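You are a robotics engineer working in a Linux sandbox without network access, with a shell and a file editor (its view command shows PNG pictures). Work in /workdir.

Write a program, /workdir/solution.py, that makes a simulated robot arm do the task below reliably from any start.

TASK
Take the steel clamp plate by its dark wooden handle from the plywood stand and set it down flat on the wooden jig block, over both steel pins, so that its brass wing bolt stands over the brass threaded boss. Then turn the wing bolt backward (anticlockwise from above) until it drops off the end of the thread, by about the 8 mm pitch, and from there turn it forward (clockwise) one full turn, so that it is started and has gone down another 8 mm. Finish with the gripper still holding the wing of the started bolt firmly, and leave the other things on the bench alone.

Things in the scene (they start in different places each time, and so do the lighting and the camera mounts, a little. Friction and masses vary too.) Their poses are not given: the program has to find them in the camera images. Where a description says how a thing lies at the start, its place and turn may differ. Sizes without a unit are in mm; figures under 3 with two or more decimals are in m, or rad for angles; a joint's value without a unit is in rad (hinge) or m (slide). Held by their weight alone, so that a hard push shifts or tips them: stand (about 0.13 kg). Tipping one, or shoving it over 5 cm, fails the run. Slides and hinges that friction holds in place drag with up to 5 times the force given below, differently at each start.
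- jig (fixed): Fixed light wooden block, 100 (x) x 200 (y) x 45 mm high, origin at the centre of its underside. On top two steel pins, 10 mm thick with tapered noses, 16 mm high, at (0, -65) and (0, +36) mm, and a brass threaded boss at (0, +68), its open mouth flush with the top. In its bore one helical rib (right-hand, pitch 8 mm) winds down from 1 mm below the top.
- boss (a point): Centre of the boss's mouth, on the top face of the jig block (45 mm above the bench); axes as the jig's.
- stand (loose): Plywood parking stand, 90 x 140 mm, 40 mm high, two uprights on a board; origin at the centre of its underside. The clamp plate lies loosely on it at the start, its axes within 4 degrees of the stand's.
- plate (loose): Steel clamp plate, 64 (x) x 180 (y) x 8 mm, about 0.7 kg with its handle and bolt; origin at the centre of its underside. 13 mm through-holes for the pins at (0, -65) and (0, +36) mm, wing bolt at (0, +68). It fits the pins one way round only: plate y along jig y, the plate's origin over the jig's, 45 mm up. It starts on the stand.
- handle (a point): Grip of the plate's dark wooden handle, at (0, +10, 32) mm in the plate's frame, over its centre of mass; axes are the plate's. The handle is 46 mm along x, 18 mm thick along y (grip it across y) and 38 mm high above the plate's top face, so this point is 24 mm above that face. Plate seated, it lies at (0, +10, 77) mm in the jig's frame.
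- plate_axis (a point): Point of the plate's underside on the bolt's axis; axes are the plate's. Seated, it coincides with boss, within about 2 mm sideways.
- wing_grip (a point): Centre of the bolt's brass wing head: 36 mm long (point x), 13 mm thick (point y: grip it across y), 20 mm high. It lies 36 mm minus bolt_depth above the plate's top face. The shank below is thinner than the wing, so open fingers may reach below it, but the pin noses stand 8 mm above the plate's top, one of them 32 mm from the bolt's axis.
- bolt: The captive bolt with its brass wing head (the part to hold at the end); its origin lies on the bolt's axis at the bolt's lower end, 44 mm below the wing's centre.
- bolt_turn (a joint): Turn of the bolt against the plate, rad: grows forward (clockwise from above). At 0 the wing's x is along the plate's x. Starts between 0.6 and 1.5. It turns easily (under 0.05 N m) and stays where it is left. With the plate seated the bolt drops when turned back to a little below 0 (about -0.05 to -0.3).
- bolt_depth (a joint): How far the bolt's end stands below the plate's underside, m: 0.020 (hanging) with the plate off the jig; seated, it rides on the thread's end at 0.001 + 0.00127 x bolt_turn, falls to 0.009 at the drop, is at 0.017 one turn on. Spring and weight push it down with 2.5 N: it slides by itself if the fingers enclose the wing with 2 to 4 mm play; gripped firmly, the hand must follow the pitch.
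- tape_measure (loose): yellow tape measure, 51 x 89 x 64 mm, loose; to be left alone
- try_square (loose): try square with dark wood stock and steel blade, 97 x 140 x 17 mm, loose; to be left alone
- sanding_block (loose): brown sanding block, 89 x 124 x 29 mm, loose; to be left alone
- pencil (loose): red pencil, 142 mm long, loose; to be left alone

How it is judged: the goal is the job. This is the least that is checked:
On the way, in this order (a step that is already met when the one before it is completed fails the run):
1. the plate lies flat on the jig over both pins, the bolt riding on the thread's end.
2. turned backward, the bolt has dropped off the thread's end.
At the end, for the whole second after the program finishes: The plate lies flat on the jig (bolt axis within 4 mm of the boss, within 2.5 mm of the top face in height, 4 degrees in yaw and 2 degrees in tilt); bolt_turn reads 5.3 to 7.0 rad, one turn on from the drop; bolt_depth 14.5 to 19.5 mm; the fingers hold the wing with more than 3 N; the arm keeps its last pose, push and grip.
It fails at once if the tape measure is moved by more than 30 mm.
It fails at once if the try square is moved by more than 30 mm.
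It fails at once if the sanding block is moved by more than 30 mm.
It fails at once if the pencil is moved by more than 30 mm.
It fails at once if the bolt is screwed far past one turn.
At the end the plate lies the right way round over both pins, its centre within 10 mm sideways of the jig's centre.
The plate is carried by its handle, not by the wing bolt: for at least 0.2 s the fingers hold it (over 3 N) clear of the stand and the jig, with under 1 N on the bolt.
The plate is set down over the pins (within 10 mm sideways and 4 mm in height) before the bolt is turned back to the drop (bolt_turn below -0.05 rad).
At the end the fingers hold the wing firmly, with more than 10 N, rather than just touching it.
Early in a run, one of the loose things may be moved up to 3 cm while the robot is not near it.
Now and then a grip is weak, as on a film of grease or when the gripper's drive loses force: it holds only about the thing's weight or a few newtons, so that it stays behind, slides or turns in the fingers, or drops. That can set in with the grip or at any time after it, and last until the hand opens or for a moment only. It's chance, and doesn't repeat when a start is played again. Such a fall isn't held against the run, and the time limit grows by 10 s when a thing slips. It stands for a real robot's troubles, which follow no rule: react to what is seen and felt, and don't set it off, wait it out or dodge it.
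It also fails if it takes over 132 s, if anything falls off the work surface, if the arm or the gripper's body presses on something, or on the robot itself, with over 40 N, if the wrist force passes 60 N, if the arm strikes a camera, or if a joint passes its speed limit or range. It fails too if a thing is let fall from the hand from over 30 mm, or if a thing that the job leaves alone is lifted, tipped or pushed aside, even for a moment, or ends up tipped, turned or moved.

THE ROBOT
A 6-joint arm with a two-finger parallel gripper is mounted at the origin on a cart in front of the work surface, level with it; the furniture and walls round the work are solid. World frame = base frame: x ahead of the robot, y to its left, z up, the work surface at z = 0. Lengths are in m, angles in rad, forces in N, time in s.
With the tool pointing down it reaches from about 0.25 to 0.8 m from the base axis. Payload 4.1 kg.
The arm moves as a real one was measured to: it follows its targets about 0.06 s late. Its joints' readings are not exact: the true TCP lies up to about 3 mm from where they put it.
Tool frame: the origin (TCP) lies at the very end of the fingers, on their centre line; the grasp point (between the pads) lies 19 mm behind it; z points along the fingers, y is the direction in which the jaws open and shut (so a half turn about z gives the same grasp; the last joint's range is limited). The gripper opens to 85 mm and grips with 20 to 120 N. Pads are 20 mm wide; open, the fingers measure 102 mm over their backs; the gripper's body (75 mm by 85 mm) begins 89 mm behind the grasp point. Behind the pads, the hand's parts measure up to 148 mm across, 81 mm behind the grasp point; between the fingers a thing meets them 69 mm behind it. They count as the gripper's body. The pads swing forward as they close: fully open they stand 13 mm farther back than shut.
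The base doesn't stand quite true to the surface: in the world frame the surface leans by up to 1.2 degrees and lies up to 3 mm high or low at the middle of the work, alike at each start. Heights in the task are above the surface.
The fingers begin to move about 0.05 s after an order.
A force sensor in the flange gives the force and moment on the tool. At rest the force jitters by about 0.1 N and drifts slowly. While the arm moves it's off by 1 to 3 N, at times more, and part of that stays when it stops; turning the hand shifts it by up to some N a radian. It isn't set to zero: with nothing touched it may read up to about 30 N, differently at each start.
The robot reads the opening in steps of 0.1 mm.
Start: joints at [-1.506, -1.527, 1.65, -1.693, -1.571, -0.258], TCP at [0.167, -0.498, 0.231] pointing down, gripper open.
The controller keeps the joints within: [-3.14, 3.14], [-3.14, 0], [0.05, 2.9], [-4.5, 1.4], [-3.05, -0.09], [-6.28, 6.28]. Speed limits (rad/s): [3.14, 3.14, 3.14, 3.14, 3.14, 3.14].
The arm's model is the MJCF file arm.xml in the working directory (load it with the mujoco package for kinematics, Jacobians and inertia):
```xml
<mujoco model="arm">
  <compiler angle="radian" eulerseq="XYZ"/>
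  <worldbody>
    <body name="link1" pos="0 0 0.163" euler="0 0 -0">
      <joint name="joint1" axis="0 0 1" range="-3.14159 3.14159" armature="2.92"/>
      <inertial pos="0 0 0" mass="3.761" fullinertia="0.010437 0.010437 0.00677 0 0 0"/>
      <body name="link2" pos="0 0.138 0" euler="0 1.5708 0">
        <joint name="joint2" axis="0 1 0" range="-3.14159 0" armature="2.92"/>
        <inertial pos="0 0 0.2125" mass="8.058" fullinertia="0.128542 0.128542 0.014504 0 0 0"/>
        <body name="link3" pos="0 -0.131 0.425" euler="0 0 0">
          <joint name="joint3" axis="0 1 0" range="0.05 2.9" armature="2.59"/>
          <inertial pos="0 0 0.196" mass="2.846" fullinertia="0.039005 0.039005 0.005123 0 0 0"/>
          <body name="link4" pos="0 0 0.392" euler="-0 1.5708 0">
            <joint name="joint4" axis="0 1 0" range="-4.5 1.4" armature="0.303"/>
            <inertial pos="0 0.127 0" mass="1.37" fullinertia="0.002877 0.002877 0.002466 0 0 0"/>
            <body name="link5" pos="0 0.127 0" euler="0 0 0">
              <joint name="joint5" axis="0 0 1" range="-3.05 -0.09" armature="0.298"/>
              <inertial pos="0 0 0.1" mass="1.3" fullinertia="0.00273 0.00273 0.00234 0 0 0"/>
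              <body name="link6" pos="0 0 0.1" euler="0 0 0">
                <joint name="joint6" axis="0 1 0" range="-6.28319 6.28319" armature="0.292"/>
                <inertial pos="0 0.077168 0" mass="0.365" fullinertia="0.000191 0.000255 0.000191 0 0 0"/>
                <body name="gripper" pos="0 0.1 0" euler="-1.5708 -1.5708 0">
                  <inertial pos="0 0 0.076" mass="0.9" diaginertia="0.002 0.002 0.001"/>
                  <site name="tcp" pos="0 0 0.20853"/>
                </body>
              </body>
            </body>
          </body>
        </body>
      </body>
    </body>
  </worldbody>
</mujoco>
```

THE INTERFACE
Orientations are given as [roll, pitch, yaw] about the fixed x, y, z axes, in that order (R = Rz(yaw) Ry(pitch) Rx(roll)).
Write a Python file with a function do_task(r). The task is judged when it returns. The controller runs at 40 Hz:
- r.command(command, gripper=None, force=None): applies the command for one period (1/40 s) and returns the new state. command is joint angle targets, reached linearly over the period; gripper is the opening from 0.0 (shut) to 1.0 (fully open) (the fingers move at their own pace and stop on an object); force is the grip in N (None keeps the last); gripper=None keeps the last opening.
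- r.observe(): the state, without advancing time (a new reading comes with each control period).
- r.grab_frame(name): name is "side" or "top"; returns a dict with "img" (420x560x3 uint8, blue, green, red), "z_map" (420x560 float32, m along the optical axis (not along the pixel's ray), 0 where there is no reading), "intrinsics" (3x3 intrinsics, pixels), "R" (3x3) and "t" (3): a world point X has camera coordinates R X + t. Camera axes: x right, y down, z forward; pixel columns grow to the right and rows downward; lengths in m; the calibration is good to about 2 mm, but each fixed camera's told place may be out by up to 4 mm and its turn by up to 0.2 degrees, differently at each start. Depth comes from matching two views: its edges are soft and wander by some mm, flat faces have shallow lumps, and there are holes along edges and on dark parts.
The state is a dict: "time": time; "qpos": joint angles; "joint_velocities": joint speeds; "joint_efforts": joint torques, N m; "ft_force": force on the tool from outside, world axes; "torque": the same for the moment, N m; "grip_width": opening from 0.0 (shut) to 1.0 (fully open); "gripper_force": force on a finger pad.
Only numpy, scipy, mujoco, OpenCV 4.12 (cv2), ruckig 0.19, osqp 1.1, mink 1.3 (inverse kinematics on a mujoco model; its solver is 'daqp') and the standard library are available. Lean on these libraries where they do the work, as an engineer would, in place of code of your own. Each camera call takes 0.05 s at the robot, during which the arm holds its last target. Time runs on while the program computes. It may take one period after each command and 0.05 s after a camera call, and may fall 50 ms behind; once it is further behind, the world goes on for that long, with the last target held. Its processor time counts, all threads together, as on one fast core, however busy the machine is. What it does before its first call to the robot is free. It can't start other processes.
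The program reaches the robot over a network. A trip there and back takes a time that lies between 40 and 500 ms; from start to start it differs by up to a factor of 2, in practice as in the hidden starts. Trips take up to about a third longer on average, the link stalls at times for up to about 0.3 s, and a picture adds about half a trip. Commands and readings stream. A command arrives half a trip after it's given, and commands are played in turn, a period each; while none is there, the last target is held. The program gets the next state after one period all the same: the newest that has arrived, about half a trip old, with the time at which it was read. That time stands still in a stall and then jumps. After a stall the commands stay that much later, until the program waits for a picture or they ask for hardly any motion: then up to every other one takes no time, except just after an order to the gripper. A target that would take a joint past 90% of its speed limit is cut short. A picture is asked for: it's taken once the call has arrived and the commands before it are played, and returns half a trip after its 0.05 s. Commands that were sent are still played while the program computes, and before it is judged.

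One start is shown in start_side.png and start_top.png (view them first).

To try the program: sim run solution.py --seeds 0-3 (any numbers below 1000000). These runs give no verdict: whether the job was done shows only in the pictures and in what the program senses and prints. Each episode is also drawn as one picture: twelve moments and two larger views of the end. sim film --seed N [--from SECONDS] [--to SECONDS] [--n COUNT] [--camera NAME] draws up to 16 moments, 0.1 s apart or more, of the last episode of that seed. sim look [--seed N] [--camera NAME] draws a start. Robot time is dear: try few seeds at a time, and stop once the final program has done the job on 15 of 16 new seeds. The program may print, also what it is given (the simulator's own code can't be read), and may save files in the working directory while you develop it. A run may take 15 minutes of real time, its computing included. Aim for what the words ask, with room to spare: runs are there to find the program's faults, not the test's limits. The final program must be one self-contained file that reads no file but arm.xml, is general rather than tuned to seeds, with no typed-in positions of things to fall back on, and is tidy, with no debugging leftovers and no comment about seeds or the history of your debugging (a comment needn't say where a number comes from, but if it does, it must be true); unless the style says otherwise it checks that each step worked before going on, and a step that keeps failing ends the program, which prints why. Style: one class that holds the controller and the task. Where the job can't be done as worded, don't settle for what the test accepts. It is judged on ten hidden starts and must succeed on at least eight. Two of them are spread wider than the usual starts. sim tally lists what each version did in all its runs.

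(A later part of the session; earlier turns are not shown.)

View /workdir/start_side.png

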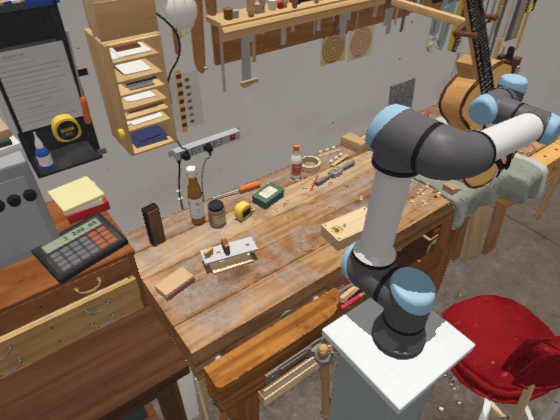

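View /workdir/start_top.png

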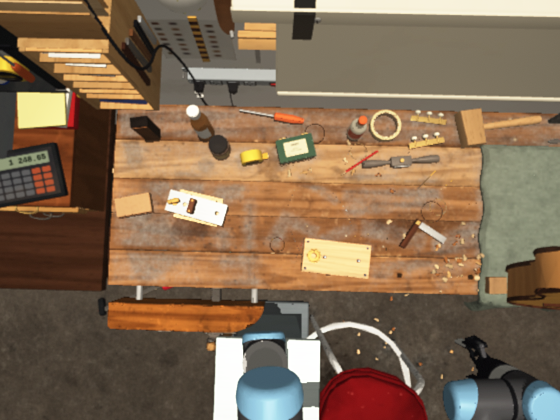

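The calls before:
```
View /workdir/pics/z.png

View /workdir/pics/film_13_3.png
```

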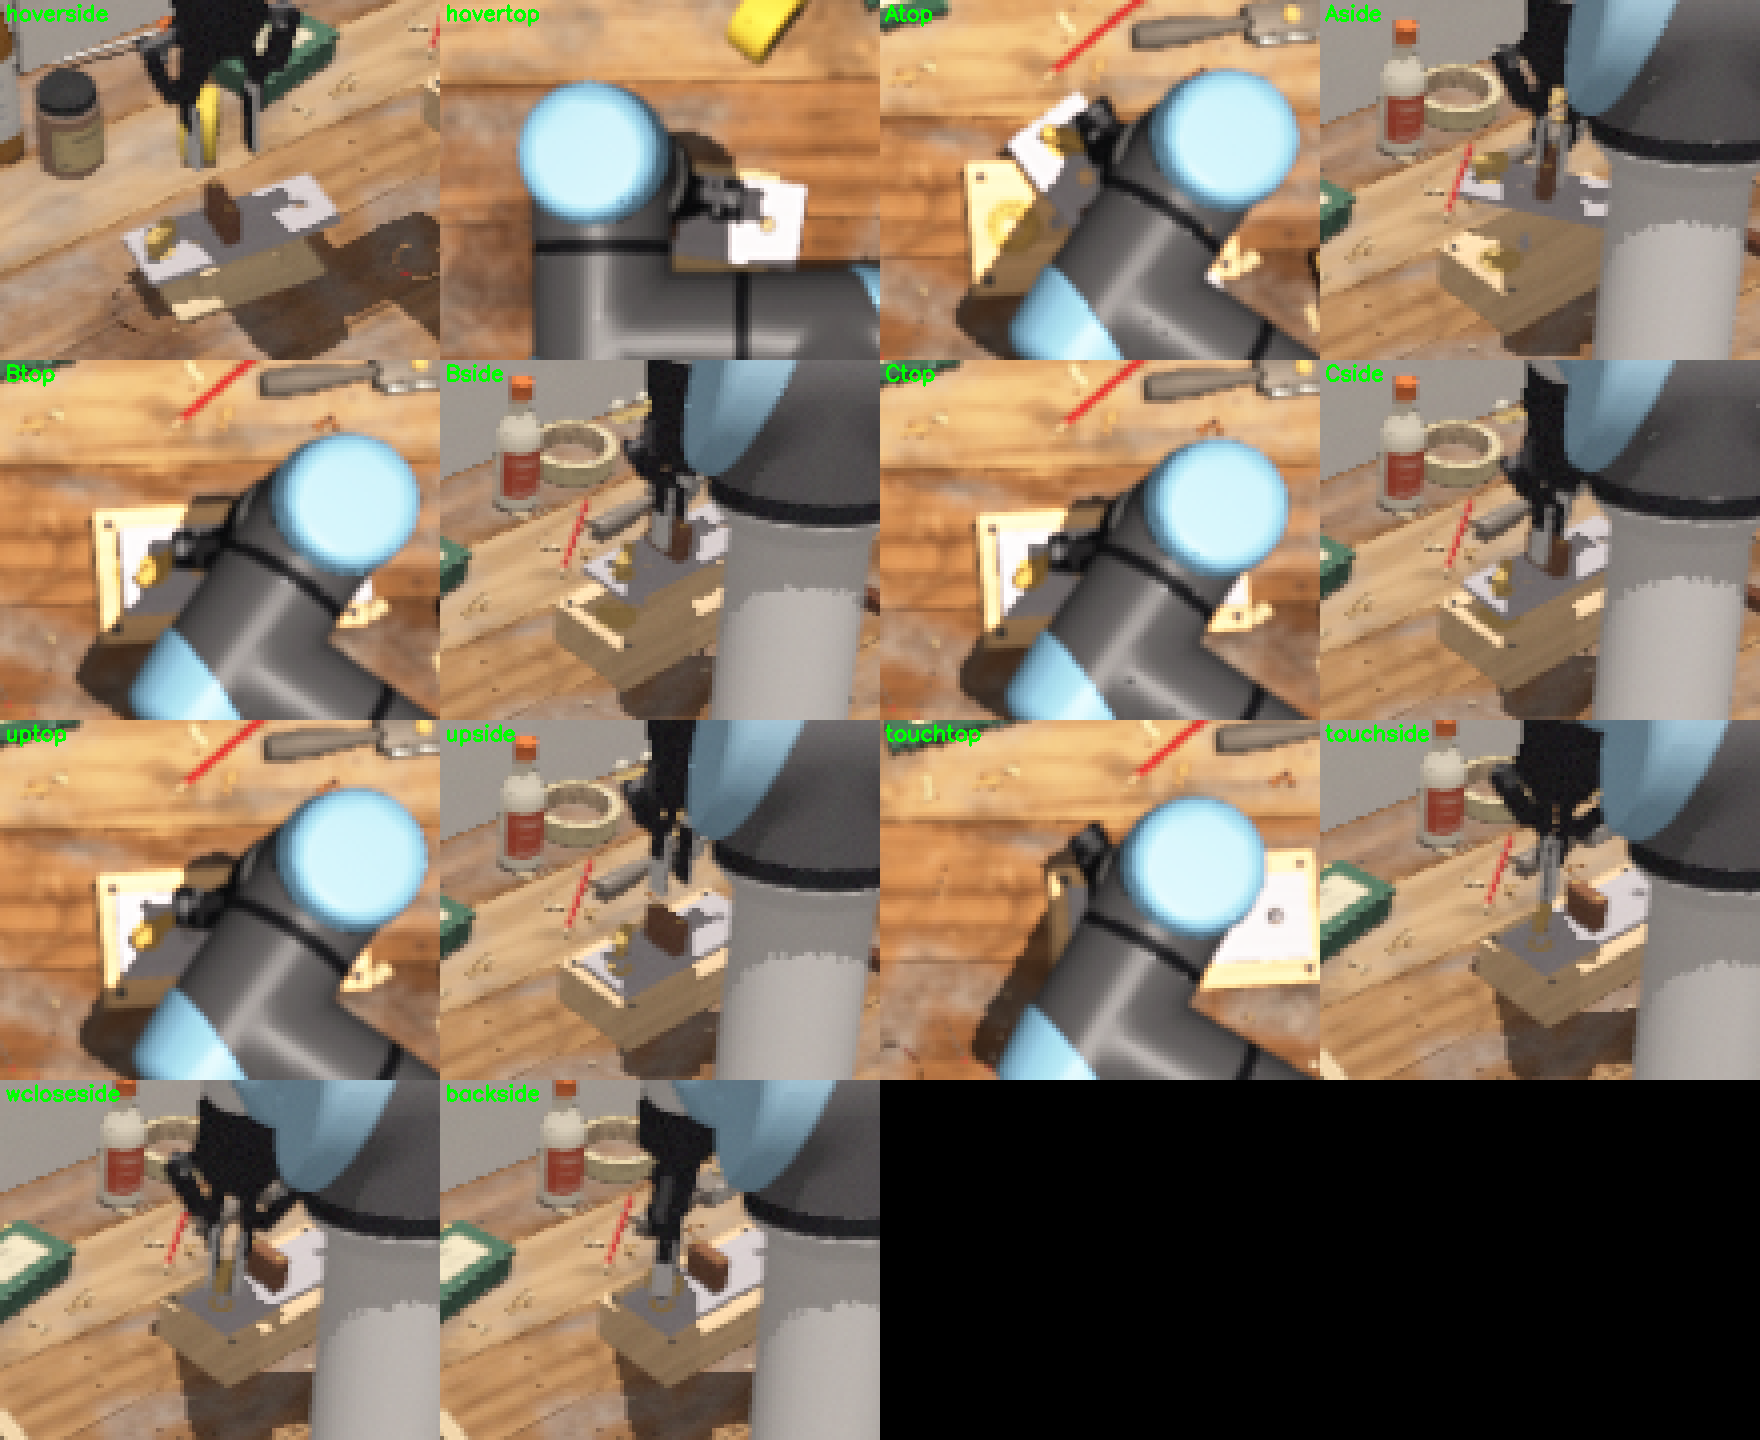

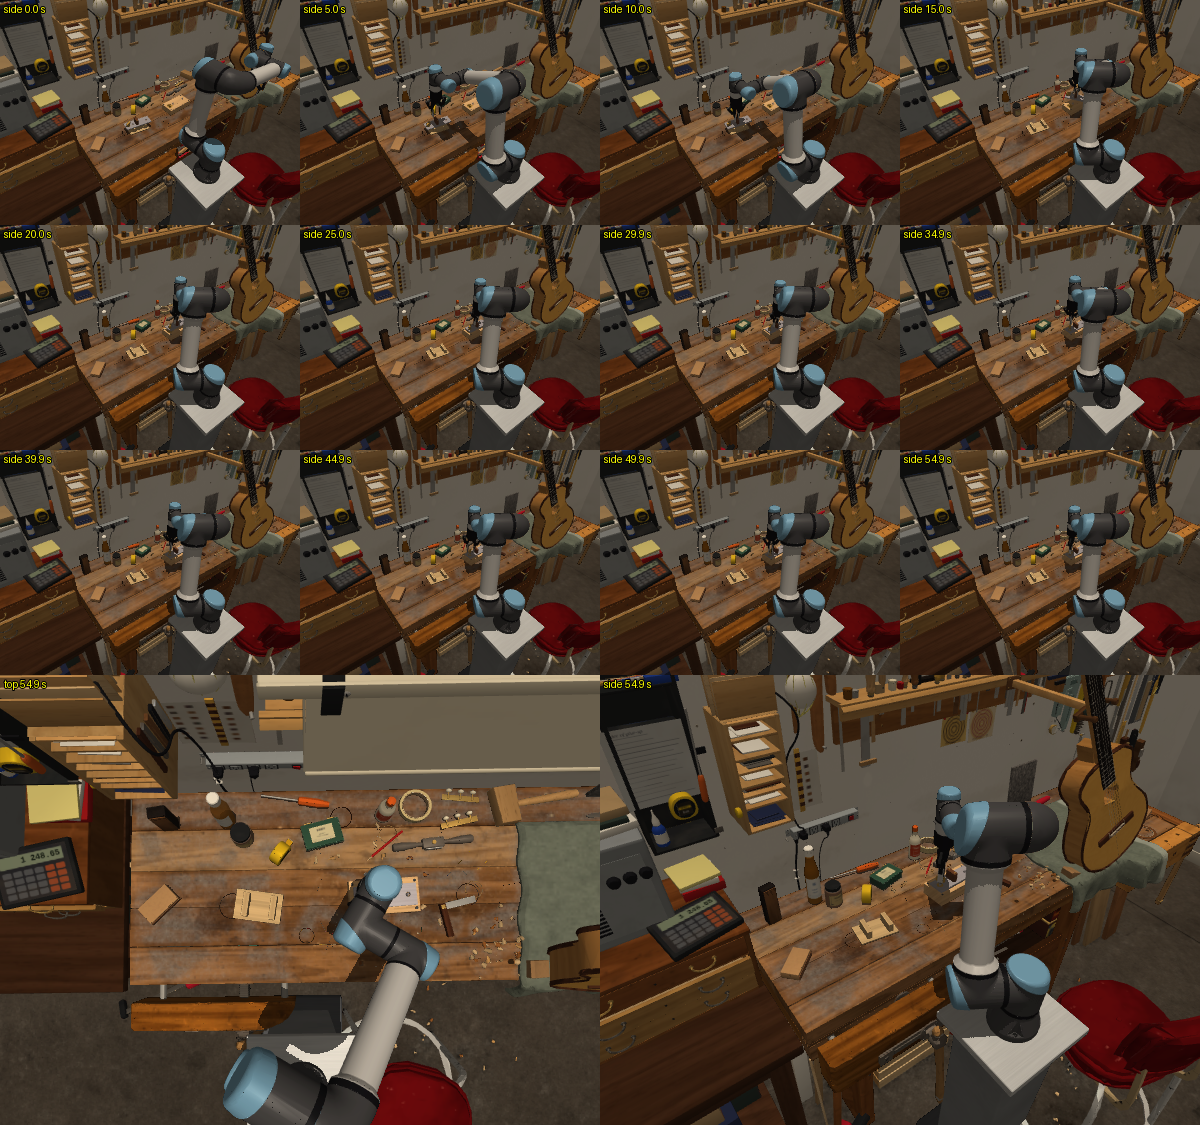

